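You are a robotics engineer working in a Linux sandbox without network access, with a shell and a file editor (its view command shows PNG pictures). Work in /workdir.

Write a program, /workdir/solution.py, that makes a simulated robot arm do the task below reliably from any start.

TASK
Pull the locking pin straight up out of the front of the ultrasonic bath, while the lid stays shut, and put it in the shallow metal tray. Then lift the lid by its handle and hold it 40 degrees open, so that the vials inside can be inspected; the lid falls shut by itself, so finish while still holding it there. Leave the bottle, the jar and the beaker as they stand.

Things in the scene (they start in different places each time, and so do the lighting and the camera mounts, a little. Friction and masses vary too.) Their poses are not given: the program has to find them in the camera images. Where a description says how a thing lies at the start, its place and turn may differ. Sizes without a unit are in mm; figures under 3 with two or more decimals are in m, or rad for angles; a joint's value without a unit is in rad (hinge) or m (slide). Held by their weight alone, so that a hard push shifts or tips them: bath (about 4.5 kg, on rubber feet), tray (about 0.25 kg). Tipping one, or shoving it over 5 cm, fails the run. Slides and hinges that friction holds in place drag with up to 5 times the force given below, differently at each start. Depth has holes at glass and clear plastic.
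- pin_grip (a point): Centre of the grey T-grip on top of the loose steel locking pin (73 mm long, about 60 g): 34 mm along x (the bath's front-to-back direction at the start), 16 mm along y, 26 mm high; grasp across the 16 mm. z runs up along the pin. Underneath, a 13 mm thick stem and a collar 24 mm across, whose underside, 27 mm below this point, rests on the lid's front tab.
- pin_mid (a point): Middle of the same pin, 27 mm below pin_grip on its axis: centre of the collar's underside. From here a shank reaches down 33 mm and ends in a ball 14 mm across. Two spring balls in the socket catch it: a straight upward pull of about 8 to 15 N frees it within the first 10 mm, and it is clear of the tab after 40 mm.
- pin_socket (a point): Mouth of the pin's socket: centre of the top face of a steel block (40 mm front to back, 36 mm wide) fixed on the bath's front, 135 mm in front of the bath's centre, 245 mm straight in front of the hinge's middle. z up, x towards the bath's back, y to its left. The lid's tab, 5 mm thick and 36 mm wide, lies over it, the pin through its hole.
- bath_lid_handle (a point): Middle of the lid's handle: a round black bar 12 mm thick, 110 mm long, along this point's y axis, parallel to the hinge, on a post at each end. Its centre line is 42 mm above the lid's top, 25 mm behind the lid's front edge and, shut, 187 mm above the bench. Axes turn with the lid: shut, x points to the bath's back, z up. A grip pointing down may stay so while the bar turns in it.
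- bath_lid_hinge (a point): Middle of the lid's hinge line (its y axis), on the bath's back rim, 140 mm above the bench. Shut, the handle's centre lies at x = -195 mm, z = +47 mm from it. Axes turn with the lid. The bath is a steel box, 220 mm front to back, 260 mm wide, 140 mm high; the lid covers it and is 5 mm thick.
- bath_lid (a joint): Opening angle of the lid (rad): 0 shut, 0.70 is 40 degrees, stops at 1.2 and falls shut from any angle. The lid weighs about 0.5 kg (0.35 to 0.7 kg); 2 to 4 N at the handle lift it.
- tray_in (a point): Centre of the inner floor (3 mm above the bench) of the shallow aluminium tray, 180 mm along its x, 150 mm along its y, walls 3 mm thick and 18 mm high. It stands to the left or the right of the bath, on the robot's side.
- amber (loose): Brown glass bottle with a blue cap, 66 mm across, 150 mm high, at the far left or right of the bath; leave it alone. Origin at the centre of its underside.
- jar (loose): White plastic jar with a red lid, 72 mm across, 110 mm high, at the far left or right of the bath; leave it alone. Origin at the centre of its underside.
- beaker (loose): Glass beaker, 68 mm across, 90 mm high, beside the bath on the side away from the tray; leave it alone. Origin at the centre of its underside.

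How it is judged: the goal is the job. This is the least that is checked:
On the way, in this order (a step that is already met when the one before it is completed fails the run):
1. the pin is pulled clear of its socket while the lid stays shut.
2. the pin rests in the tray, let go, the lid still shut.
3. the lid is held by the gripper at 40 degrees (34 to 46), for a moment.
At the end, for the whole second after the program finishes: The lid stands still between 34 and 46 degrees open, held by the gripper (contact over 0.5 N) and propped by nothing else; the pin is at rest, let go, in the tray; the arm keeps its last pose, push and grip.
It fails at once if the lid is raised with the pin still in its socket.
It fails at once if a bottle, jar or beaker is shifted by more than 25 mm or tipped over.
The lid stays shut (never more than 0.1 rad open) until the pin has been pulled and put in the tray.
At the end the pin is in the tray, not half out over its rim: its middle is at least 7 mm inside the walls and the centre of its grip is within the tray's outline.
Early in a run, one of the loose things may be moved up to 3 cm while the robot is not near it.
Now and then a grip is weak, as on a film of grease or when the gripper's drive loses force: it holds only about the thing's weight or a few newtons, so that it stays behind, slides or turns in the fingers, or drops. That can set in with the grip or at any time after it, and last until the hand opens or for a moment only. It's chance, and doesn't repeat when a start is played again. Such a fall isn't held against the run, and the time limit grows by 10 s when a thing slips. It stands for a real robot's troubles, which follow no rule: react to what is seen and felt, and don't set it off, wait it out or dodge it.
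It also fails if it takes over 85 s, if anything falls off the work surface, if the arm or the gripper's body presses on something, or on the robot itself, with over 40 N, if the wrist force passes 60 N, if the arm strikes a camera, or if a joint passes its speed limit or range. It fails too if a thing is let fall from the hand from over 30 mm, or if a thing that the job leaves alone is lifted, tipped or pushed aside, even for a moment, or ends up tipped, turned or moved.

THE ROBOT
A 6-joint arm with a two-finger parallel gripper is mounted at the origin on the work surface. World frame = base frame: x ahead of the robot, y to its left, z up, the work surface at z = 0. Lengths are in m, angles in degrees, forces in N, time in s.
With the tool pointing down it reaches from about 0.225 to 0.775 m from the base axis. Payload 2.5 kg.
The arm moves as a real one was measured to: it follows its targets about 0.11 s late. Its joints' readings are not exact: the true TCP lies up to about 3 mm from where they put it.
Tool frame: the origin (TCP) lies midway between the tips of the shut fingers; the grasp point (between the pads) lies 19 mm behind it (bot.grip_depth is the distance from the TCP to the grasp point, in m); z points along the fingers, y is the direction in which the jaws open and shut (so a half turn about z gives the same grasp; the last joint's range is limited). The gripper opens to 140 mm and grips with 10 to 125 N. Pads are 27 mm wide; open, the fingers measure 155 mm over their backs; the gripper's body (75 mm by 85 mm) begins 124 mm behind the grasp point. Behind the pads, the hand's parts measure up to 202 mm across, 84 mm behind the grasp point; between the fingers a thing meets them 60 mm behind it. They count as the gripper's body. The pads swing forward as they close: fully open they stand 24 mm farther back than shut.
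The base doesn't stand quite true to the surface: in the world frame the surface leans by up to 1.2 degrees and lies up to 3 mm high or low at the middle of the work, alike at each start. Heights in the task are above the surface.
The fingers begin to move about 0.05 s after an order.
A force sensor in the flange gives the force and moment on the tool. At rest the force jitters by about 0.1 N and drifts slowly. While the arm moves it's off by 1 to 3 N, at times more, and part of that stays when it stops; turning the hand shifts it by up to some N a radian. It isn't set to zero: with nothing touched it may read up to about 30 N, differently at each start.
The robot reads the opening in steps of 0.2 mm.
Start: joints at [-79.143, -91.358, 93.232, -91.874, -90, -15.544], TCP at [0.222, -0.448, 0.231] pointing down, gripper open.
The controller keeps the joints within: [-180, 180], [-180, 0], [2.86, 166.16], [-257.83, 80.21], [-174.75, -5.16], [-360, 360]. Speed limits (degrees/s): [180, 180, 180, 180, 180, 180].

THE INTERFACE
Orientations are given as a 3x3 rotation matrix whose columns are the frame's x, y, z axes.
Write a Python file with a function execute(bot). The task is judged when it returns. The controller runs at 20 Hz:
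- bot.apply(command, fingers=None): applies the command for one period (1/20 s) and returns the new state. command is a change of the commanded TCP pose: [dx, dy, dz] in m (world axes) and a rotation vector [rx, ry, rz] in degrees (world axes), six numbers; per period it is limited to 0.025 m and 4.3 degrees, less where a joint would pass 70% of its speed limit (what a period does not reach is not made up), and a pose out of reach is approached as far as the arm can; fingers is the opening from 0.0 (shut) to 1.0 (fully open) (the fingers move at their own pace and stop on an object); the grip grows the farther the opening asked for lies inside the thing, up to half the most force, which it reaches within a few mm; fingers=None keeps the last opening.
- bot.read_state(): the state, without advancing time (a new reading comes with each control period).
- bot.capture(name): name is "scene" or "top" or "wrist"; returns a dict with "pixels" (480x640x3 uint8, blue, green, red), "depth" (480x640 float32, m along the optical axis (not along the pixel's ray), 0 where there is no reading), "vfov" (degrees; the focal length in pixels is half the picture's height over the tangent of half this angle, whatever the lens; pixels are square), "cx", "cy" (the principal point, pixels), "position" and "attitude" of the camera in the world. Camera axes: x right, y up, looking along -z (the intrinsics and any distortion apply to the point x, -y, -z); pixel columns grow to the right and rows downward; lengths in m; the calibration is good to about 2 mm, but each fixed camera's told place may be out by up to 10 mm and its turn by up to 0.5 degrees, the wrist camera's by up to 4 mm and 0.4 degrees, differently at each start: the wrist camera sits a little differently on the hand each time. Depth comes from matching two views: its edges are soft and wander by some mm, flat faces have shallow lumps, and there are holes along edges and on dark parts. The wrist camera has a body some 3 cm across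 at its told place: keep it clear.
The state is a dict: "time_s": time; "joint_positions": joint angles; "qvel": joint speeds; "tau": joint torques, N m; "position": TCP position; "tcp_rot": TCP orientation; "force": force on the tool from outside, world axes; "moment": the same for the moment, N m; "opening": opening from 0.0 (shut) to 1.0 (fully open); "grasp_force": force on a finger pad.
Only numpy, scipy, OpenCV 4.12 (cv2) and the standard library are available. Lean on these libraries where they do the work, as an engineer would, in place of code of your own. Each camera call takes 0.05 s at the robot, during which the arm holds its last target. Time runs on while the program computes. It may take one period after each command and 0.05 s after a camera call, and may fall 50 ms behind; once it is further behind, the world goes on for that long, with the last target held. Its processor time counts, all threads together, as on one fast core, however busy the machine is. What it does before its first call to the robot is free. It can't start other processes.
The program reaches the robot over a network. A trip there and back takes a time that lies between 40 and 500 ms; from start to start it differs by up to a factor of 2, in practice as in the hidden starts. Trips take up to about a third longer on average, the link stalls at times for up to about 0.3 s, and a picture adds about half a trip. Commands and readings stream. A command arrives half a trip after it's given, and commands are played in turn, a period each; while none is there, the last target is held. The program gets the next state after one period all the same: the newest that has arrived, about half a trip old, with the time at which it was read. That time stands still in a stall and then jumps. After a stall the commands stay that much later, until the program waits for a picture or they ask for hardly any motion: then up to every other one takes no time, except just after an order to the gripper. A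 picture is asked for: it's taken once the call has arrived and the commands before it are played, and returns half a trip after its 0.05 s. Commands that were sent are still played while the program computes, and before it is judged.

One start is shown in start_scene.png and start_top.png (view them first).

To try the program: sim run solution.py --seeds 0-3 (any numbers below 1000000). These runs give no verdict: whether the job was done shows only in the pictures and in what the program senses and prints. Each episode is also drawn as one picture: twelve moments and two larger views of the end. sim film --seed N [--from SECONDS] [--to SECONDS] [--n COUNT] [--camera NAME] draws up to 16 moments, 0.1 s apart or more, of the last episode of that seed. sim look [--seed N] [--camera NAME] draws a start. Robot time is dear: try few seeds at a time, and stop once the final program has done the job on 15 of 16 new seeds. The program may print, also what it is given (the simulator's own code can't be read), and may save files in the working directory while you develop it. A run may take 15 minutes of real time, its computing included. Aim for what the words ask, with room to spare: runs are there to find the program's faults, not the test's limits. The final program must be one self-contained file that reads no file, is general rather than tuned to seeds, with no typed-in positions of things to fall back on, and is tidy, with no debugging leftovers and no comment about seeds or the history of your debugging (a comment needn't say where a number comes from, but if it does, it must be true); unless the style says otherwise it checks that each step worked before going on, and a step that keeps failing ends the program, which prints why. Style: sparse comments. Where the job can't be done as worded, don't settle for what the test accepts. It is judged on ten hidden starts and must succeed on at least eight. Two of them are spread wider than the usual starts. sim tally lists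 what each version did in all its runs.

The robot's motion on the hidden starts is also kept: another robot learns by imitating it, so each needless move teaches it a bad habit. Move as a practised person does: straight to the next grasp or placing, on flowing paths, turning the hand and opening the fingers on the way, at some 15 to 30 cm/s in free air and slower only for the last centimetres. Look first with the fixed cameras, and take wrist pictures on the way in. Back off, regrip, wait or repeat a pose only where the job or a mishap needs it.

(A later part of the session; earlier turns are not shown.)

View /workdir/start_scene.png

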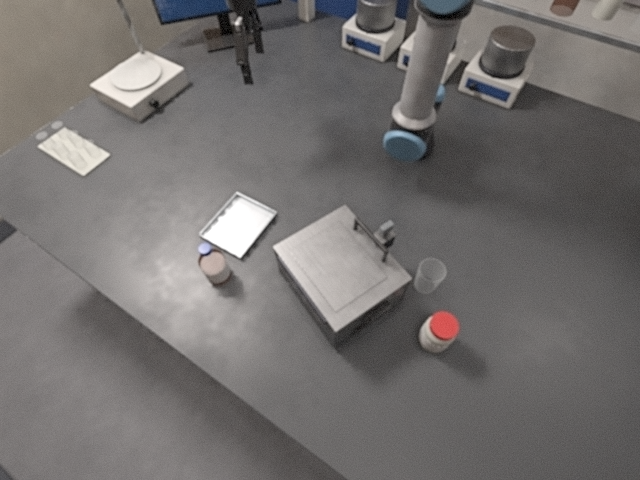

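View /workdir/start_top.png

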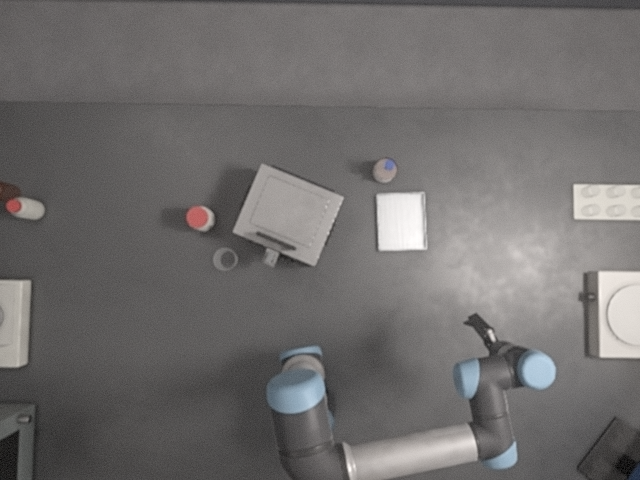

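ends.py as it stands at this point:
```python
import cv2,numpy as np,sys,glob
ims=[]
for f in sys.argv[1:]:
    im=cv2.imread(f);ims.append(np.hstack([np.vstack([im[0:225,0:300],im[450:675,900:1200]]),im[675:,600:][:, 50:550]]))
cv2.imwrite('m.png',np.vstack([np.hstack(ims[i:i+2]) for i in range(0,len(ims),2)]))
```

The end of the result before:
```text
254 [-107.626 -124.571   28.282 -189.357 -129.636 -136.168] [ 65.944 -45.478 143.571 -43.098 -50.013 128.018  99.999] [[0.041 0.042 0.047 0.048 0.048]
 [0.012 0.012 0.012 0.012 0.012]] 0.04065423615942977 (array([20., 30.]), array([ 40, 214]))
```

```bash
cd /workdir; sim run solution.py --seeds 3000-3007 | grep -v drawn | grep -v printed; python3 ends.py pics/film_*_300[0-7].png
```

View /workdir/m.png

```text
seed 3000: ran (17.61 s, 0.07 s of it while the program computed)
  peaks (forces smoothed over 0.04 s; joint_speed as a share of its limit): {'wrist_N': 9.71, 'joint_speed': 0.55}
    lid held at 40.2 degrees
seed 3001: ran (17.07 s, 0.08 s of it while the program computed)
  peaks (forces smoothed over 0.04 s; joint_speed as a share of its limit): {'wrist_N': 10.52, 'joint_speed': 0.41}
    lid held at 39.9 degrees
seed 3002: ran (16.99 s, 0.07 s of it while the program computed)
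  peaks (forces smoothed over 0.04 s; joint_speed as a share of its limit): {'wrist_N': 9.78, 'joint_speed': 0.36}
    lid held at 39.7 degrees
seed 3003: ran (16.87 s, 0.07 s of it while the program computed)
  peaks (forces smoothed over 0.04 s; joint_speed as a share of its limit): {'wrist_N': 10.59, 'joint_speed': 0.35}
    lid held at 39.8 degrees
seed 3004: ran (17.06 s, 0.07 s of it while the program computed)
  peaks (forces smoothed over 0.04 s; joint_speed as a share of its limit): {'wrist_N': 9.61, 'joint_speed': 0.55}
    lid held at 39.9 degrees
seed 3005: ran (20.91 s, 0.07 s of it while the program computed)
  peaks (forces smoothed over 0.04 s; joint_speed as a share of its limit): {'wrist_N': 9.84, 'joint_speed': 0.55}
    the pin did not get to the tray; looking for it again
    lid held at 39.9 degrees
seed 3006: ran (19.62 s, 0.05 s of it while the program computed)
  peaks (forces smoothed over 0.04 s; joint_speed as a share of its limit): {'wrist_N': 10.3, 'joint_speed': 0.29}
    the pin did not get to the tray; looking for it again
    lid held at 39.9 degrees
seed 3007: ran (16.89 s, 0.07 s of it while the program computed)
  peaks (forces smoothed over 0.04 s; joint_speed as a share of its limit): {'wrist_N': 9.67, 'joint_speed': 0.47}
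    lid held at 40.0 degrees
8 run
```

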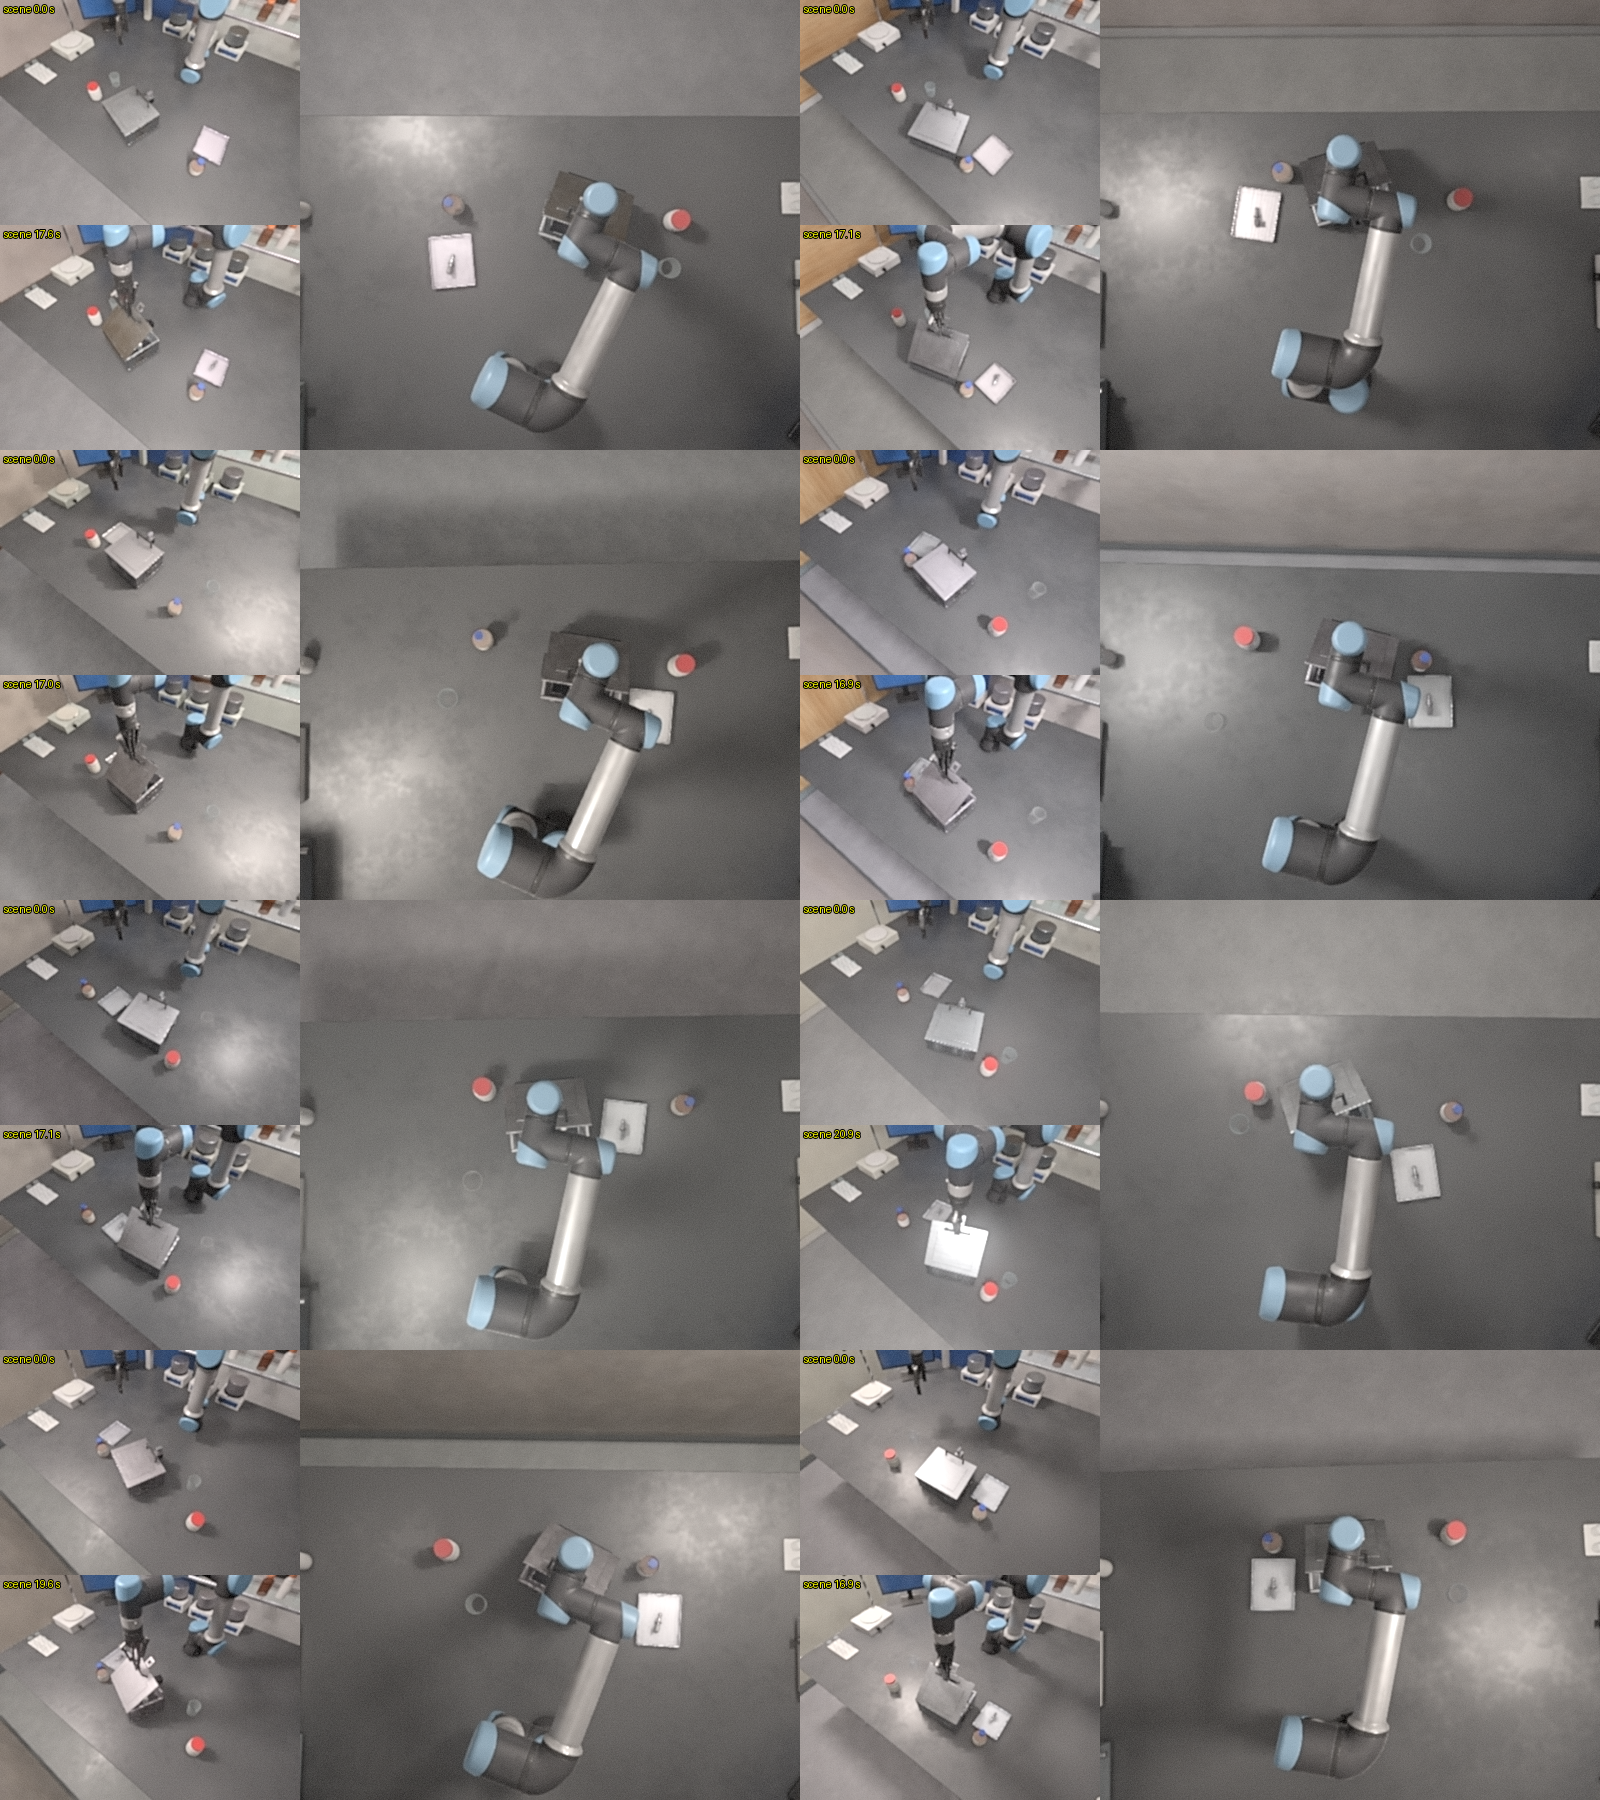

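```bash
cd /workdir; a=$(sim film --seed 3005 --from 4.0 --to 7 --n 16 --camera wrist | awk '{print $2}'); b=$(sim film --seed 3006 --from 3.8 --to 6.8 --n 16 --camera wrist| awk '{print $2}'); c=$(sim film --seed 3002 --from 8.5 --to 10 --n 4 --camera wrist| awk '{print $2}'); python3 -c "
import cv2,numpy as np
cv2.imwrite('m2.png',np.vstack([cv2.resize(i,(1200,i.shape[0]*1200//i.shape[1])) for i in map(cv2.imread,('$a','$b','$c'))]))"; sim run solution.py --seeds 3008-3015 | grep -v drawn | grep -v printed; python3 ends.py pics/film_*_300[89].png pics/film_*_301[0-5].png
```

View /workdir/m2.png

View /workdir/m.png

```text
seed 3008: ran (19.53 s, 0.09 s of it while the program computed)
  peaks (forces smoothed over 0.04 s; joint_speed as a share of its limit): {'wrist_N': 8.9, 'joint_speed': 0.49}
    lid held at 39.6 degrees
seed 3009: ran (17.37 s, 0.08 s of it while the program computed)
  peaks (forces smoothed over 0.04 s; joint_speed as a share of its limit): {'wrist_N': 10.69, 'joint_speed': 0.32}
    lid held at 40.1 degrees
seed 3010: ran (17.78 s, 0.09 s of it while the program computed)
  peaks (forces smoothed over 0.04 s; joint_speed as a share of its limit): {'wrist_N': 10.14, 'joint_speed': 0.55}
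    lid held at 40.2 degrees
seed 3011: ran (16.96 s, 0.08 s of it while the program computed)
  peaks (forces smoothed over 0.04 s; joint_speed as a share of its limit): {'wrist_N': 9.7, 'joint_speed': 0.54}
    lid held at 40.1 degrees
seed 3012: ran (16.68 s, 0.07 s of it while the program computed)
  peaks (forces smoothed over 0.04 s; joint_speed as a share of its limit): {'wrist_N': 9.48, 'joint_speed': 0.34}
    lid held at 39.6 degrees
seed 3013: ran (17.31 s, 0.07 s of it while the program computed)
  peaks (forces smoothed over 0.04 s; joint_speed as a share of its limit): {'wrist_N': 10.01, 'joint_speed': 0.32}
    lid held at 39.8 degrees
seed 3014: ran (17.07 s, 0.07 s of it while the program computed)
  peaks (forces smoothed over 0.04 s; joint_speed as a share of its limit): {'wrist_N': 9.67, 'joint_speed': 0.44}
    lid held at 39.9 degrees
seed 3015: ran (16.92 s, 0.07 s of it while the program computed)
  peaks (forces smoothed over 0.04 s; joint_speed as a share of its limit): {'wrist_N': 9.57, 'joint_speed': 0.32}
    lid held at 39.9 degrees
8 run
```

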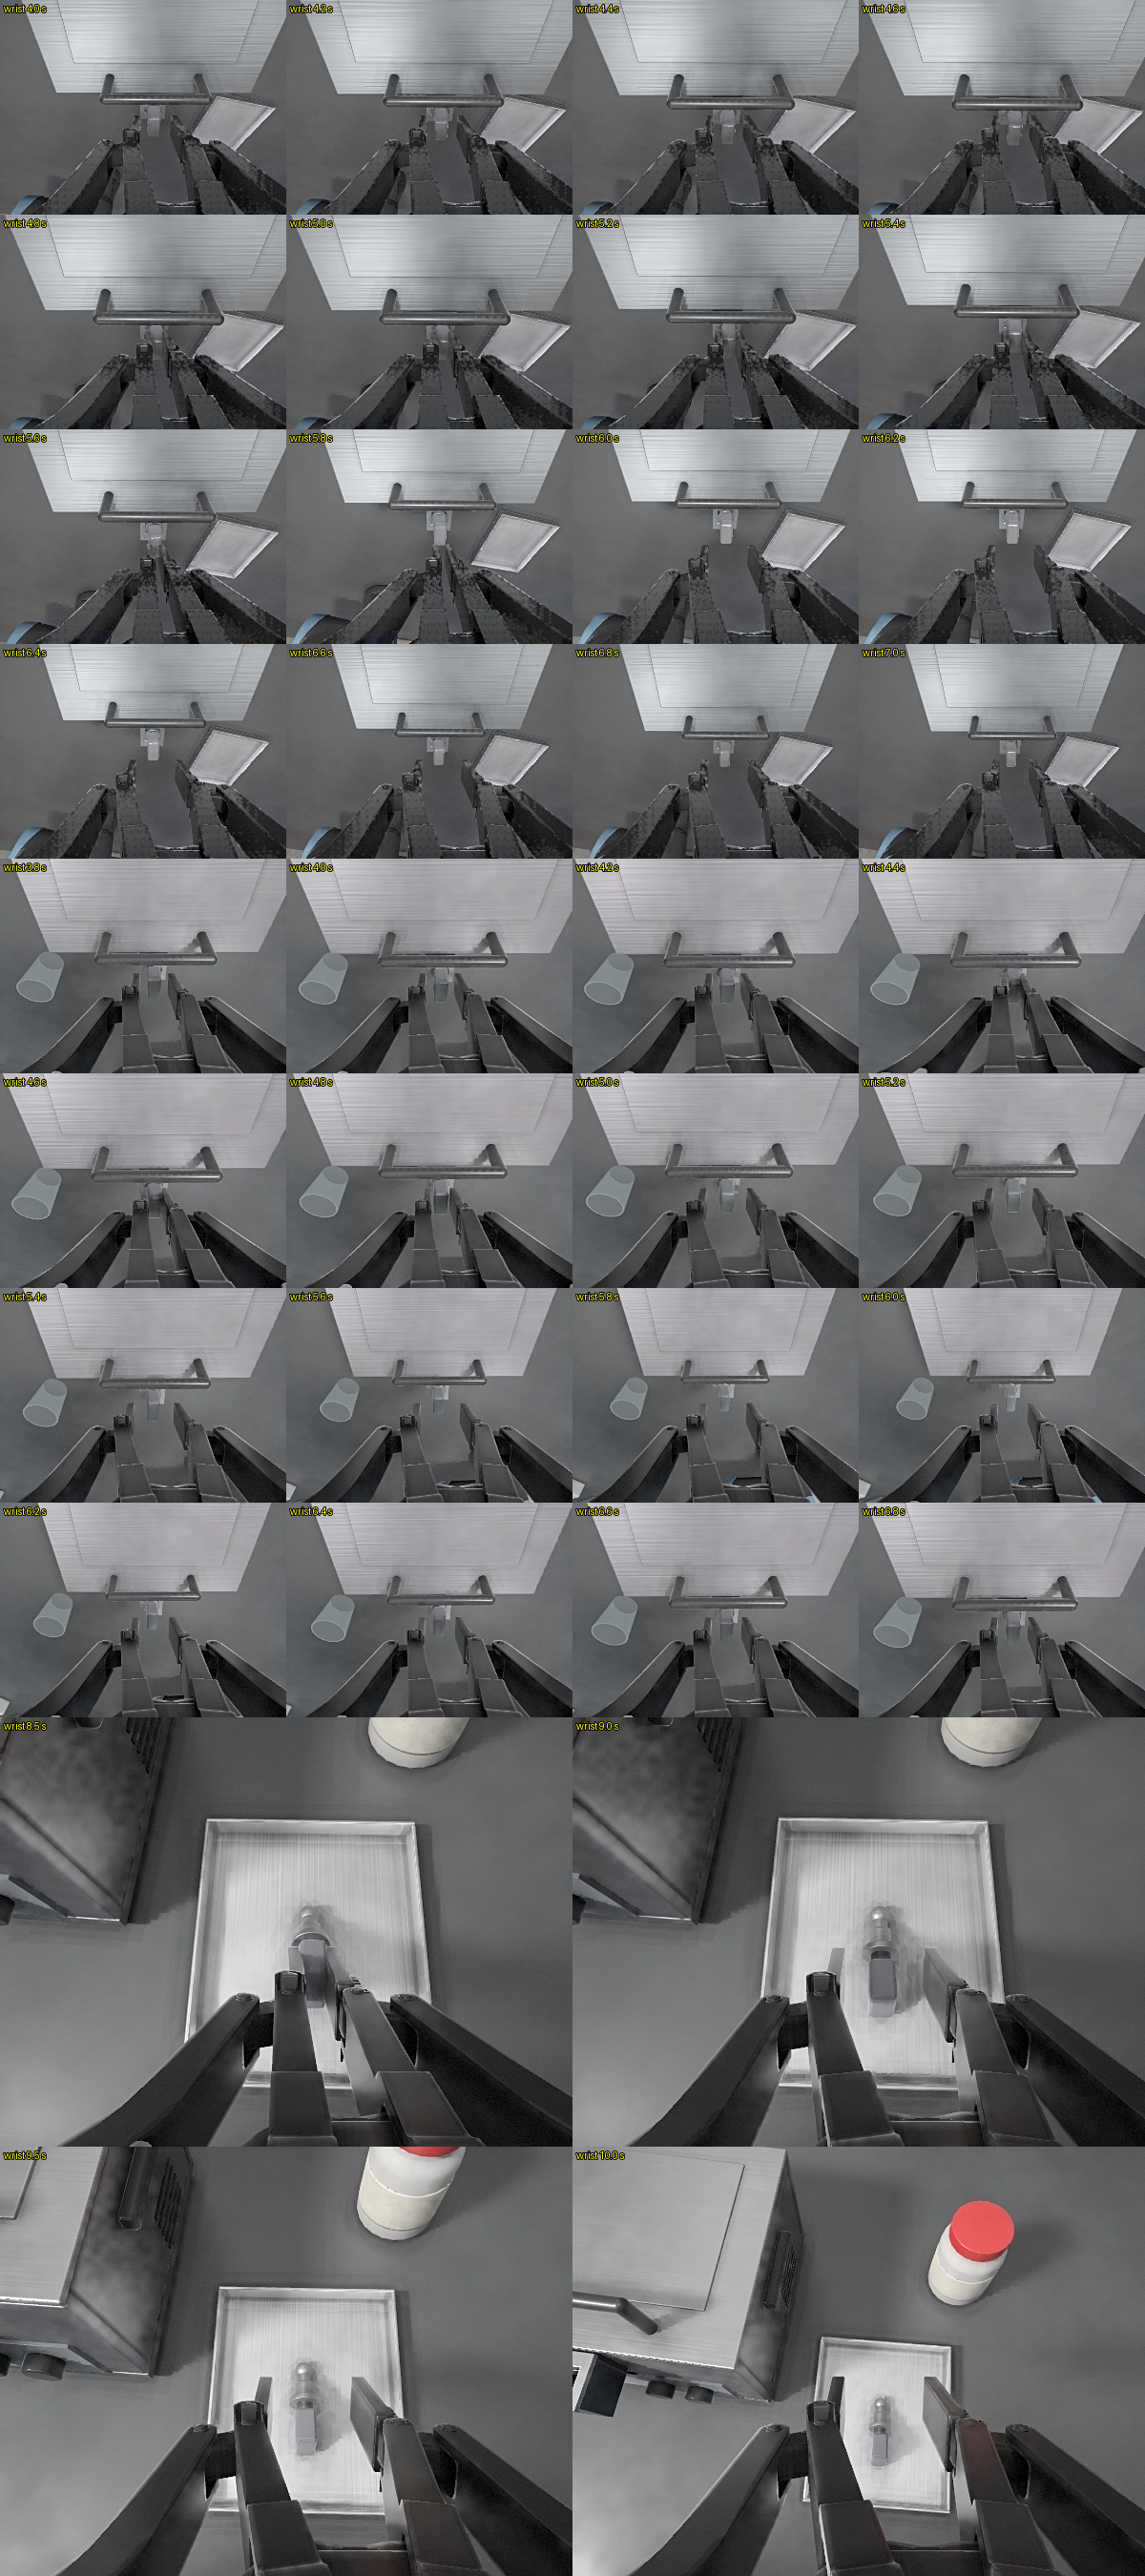

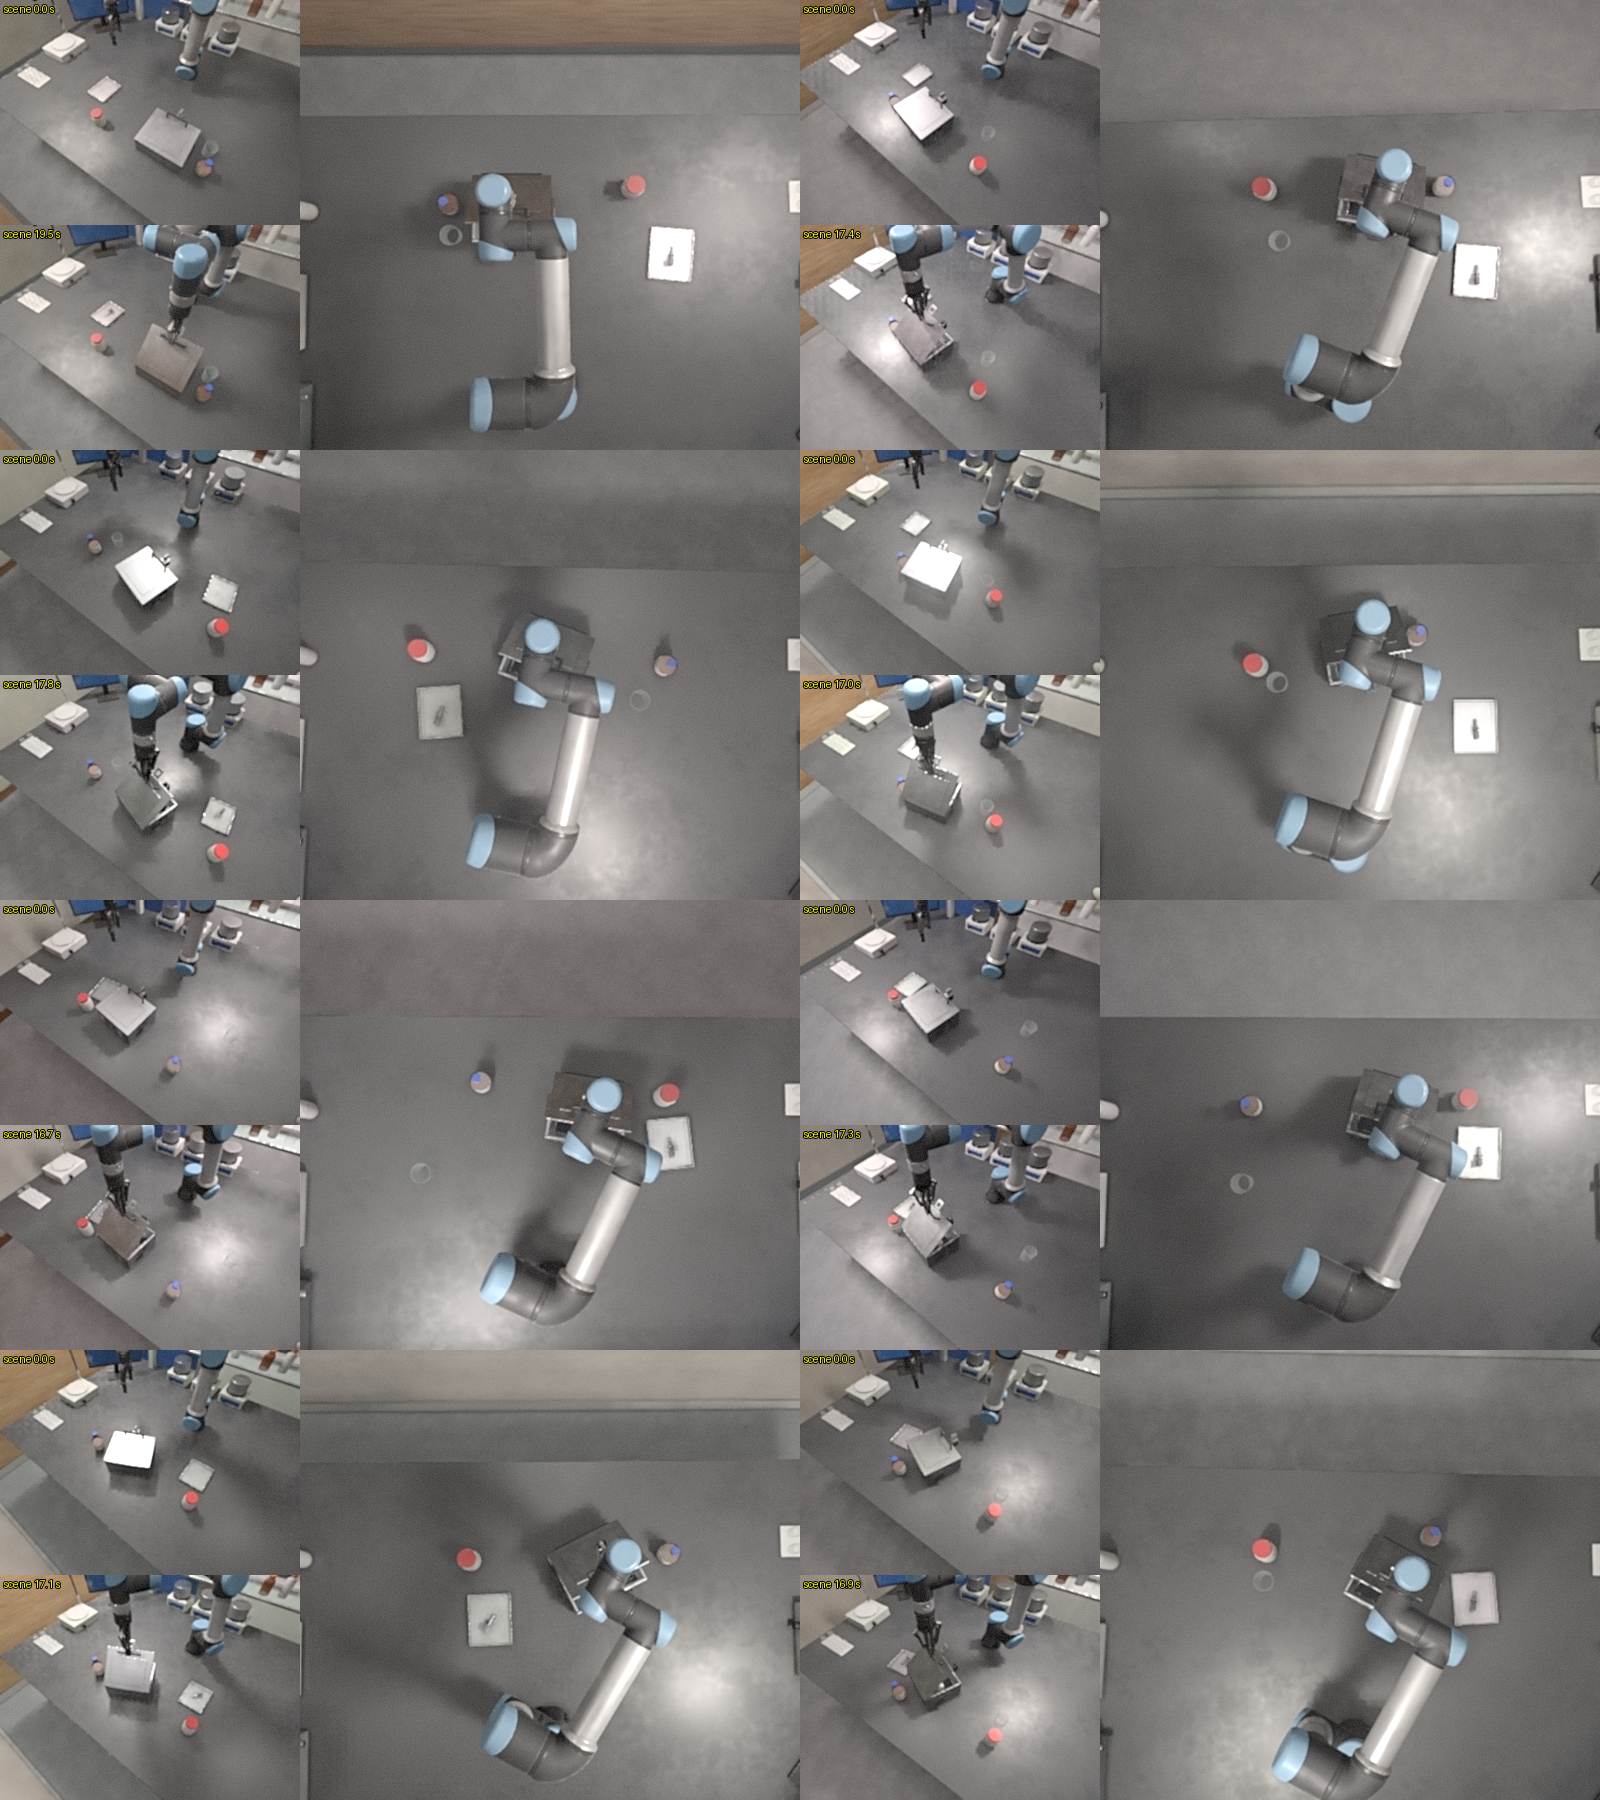

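```bash
cd /workdir; sim tally | tail -8; grep -nE "open\(.*['\"]|pickle|seed" solution.py; grep -n "^import\|^from" solution.py; wc -l solution.py
```

```text
version 10, dev_f.py: 1 runs, on seeds 6; peak wrist force 10 N, highest fall 1 mm, largest shift of a thing to be left alone 0 mm
version 11, dev_f.py: 1 runs, on seeds 7; peak wrist force 10 N, highest fall 106 mm, largest shift of a thing to be left alone 0 mm
version 12, dev_f.py: 1 runs, on seeds 8; peak wrist force 10 N, highest fall 2 mm, largest shift of a thing to be left alone 0 mm
version 13, dev_f.py: 1 runs, on seeds 9; peak wrist force 10 N, highest fall 2 mm, largest shift of a thing to be left alone 0 mm
version 14, dev_f.py: 1 runs, on seeds 10; peak wrist force 10 N, highest fall 123 mm, largest shift of a thing to be left alone 0 mm
version 15, dev_f.py: 1 runs, on seeds 121; peak wrist force 10 N, highest fall 140 mm, largest shift of a thing to be left alone 0 mm
version 16, solution.py: 8 runs, on seeds 2000-2007; peak wrist force 11 N, highest fall 2 mm, largest shift of a thing to be left alone 0 mm
version 17, solution.py as it stands: 16 runs, on seeds 3000-3015; peak wrist force 11 N, highest fall 2 mm, largest shift of a thing to be left alone 0 mm
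2:import itertools
3:from collections import namedtuple
5:import cv2
6:import numpy as np
7:from scipy import ndimage, optimize
8:from scipy.spatial import cKDTree
9:from scipy.spatial.transform import Rotation
920 solution.py
```

```bash
cd /workdir; grep -oE "def \w+" solution.py | sort | uniq -d; for n in $(grep -oE "def \w+" solution.py | cut -c5-) $(grep -oE "\b[A-Z][A-Z_]{2,}\b" solution.py | sort -u); do [ $(grep -cw $n solution.py) -lt 2 ] && echo unused $n; done; grep -n "#" solution.py
```

```text
def __init__
unused execute
unused CHAIN_APPROX_NONE
unused FILLED
unused INTER_NEAREST
unused MORPH_ELLIPSE
unused MORPH_GRADIENT
unused RETR_EXTERNAL
unused WARP_INVERSE_MAP
20:# Bath frame: origin on the bench under the bath's centre, x to its back, z up.
36:# The hand takes the pin leaning one way and lets go leaning the other, which lays the pin down.
48:# ---------------------------------------------------------------- geometry
131:# ---------------------------------------------------------------- vision
430:# ---------------------------------------------------------------- motion
570:# ---------------------------------------------------------------- the job
666:    # ---- pin
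845:    # ---- lid
871:        # The bar rolls along the pad that carries it.
```

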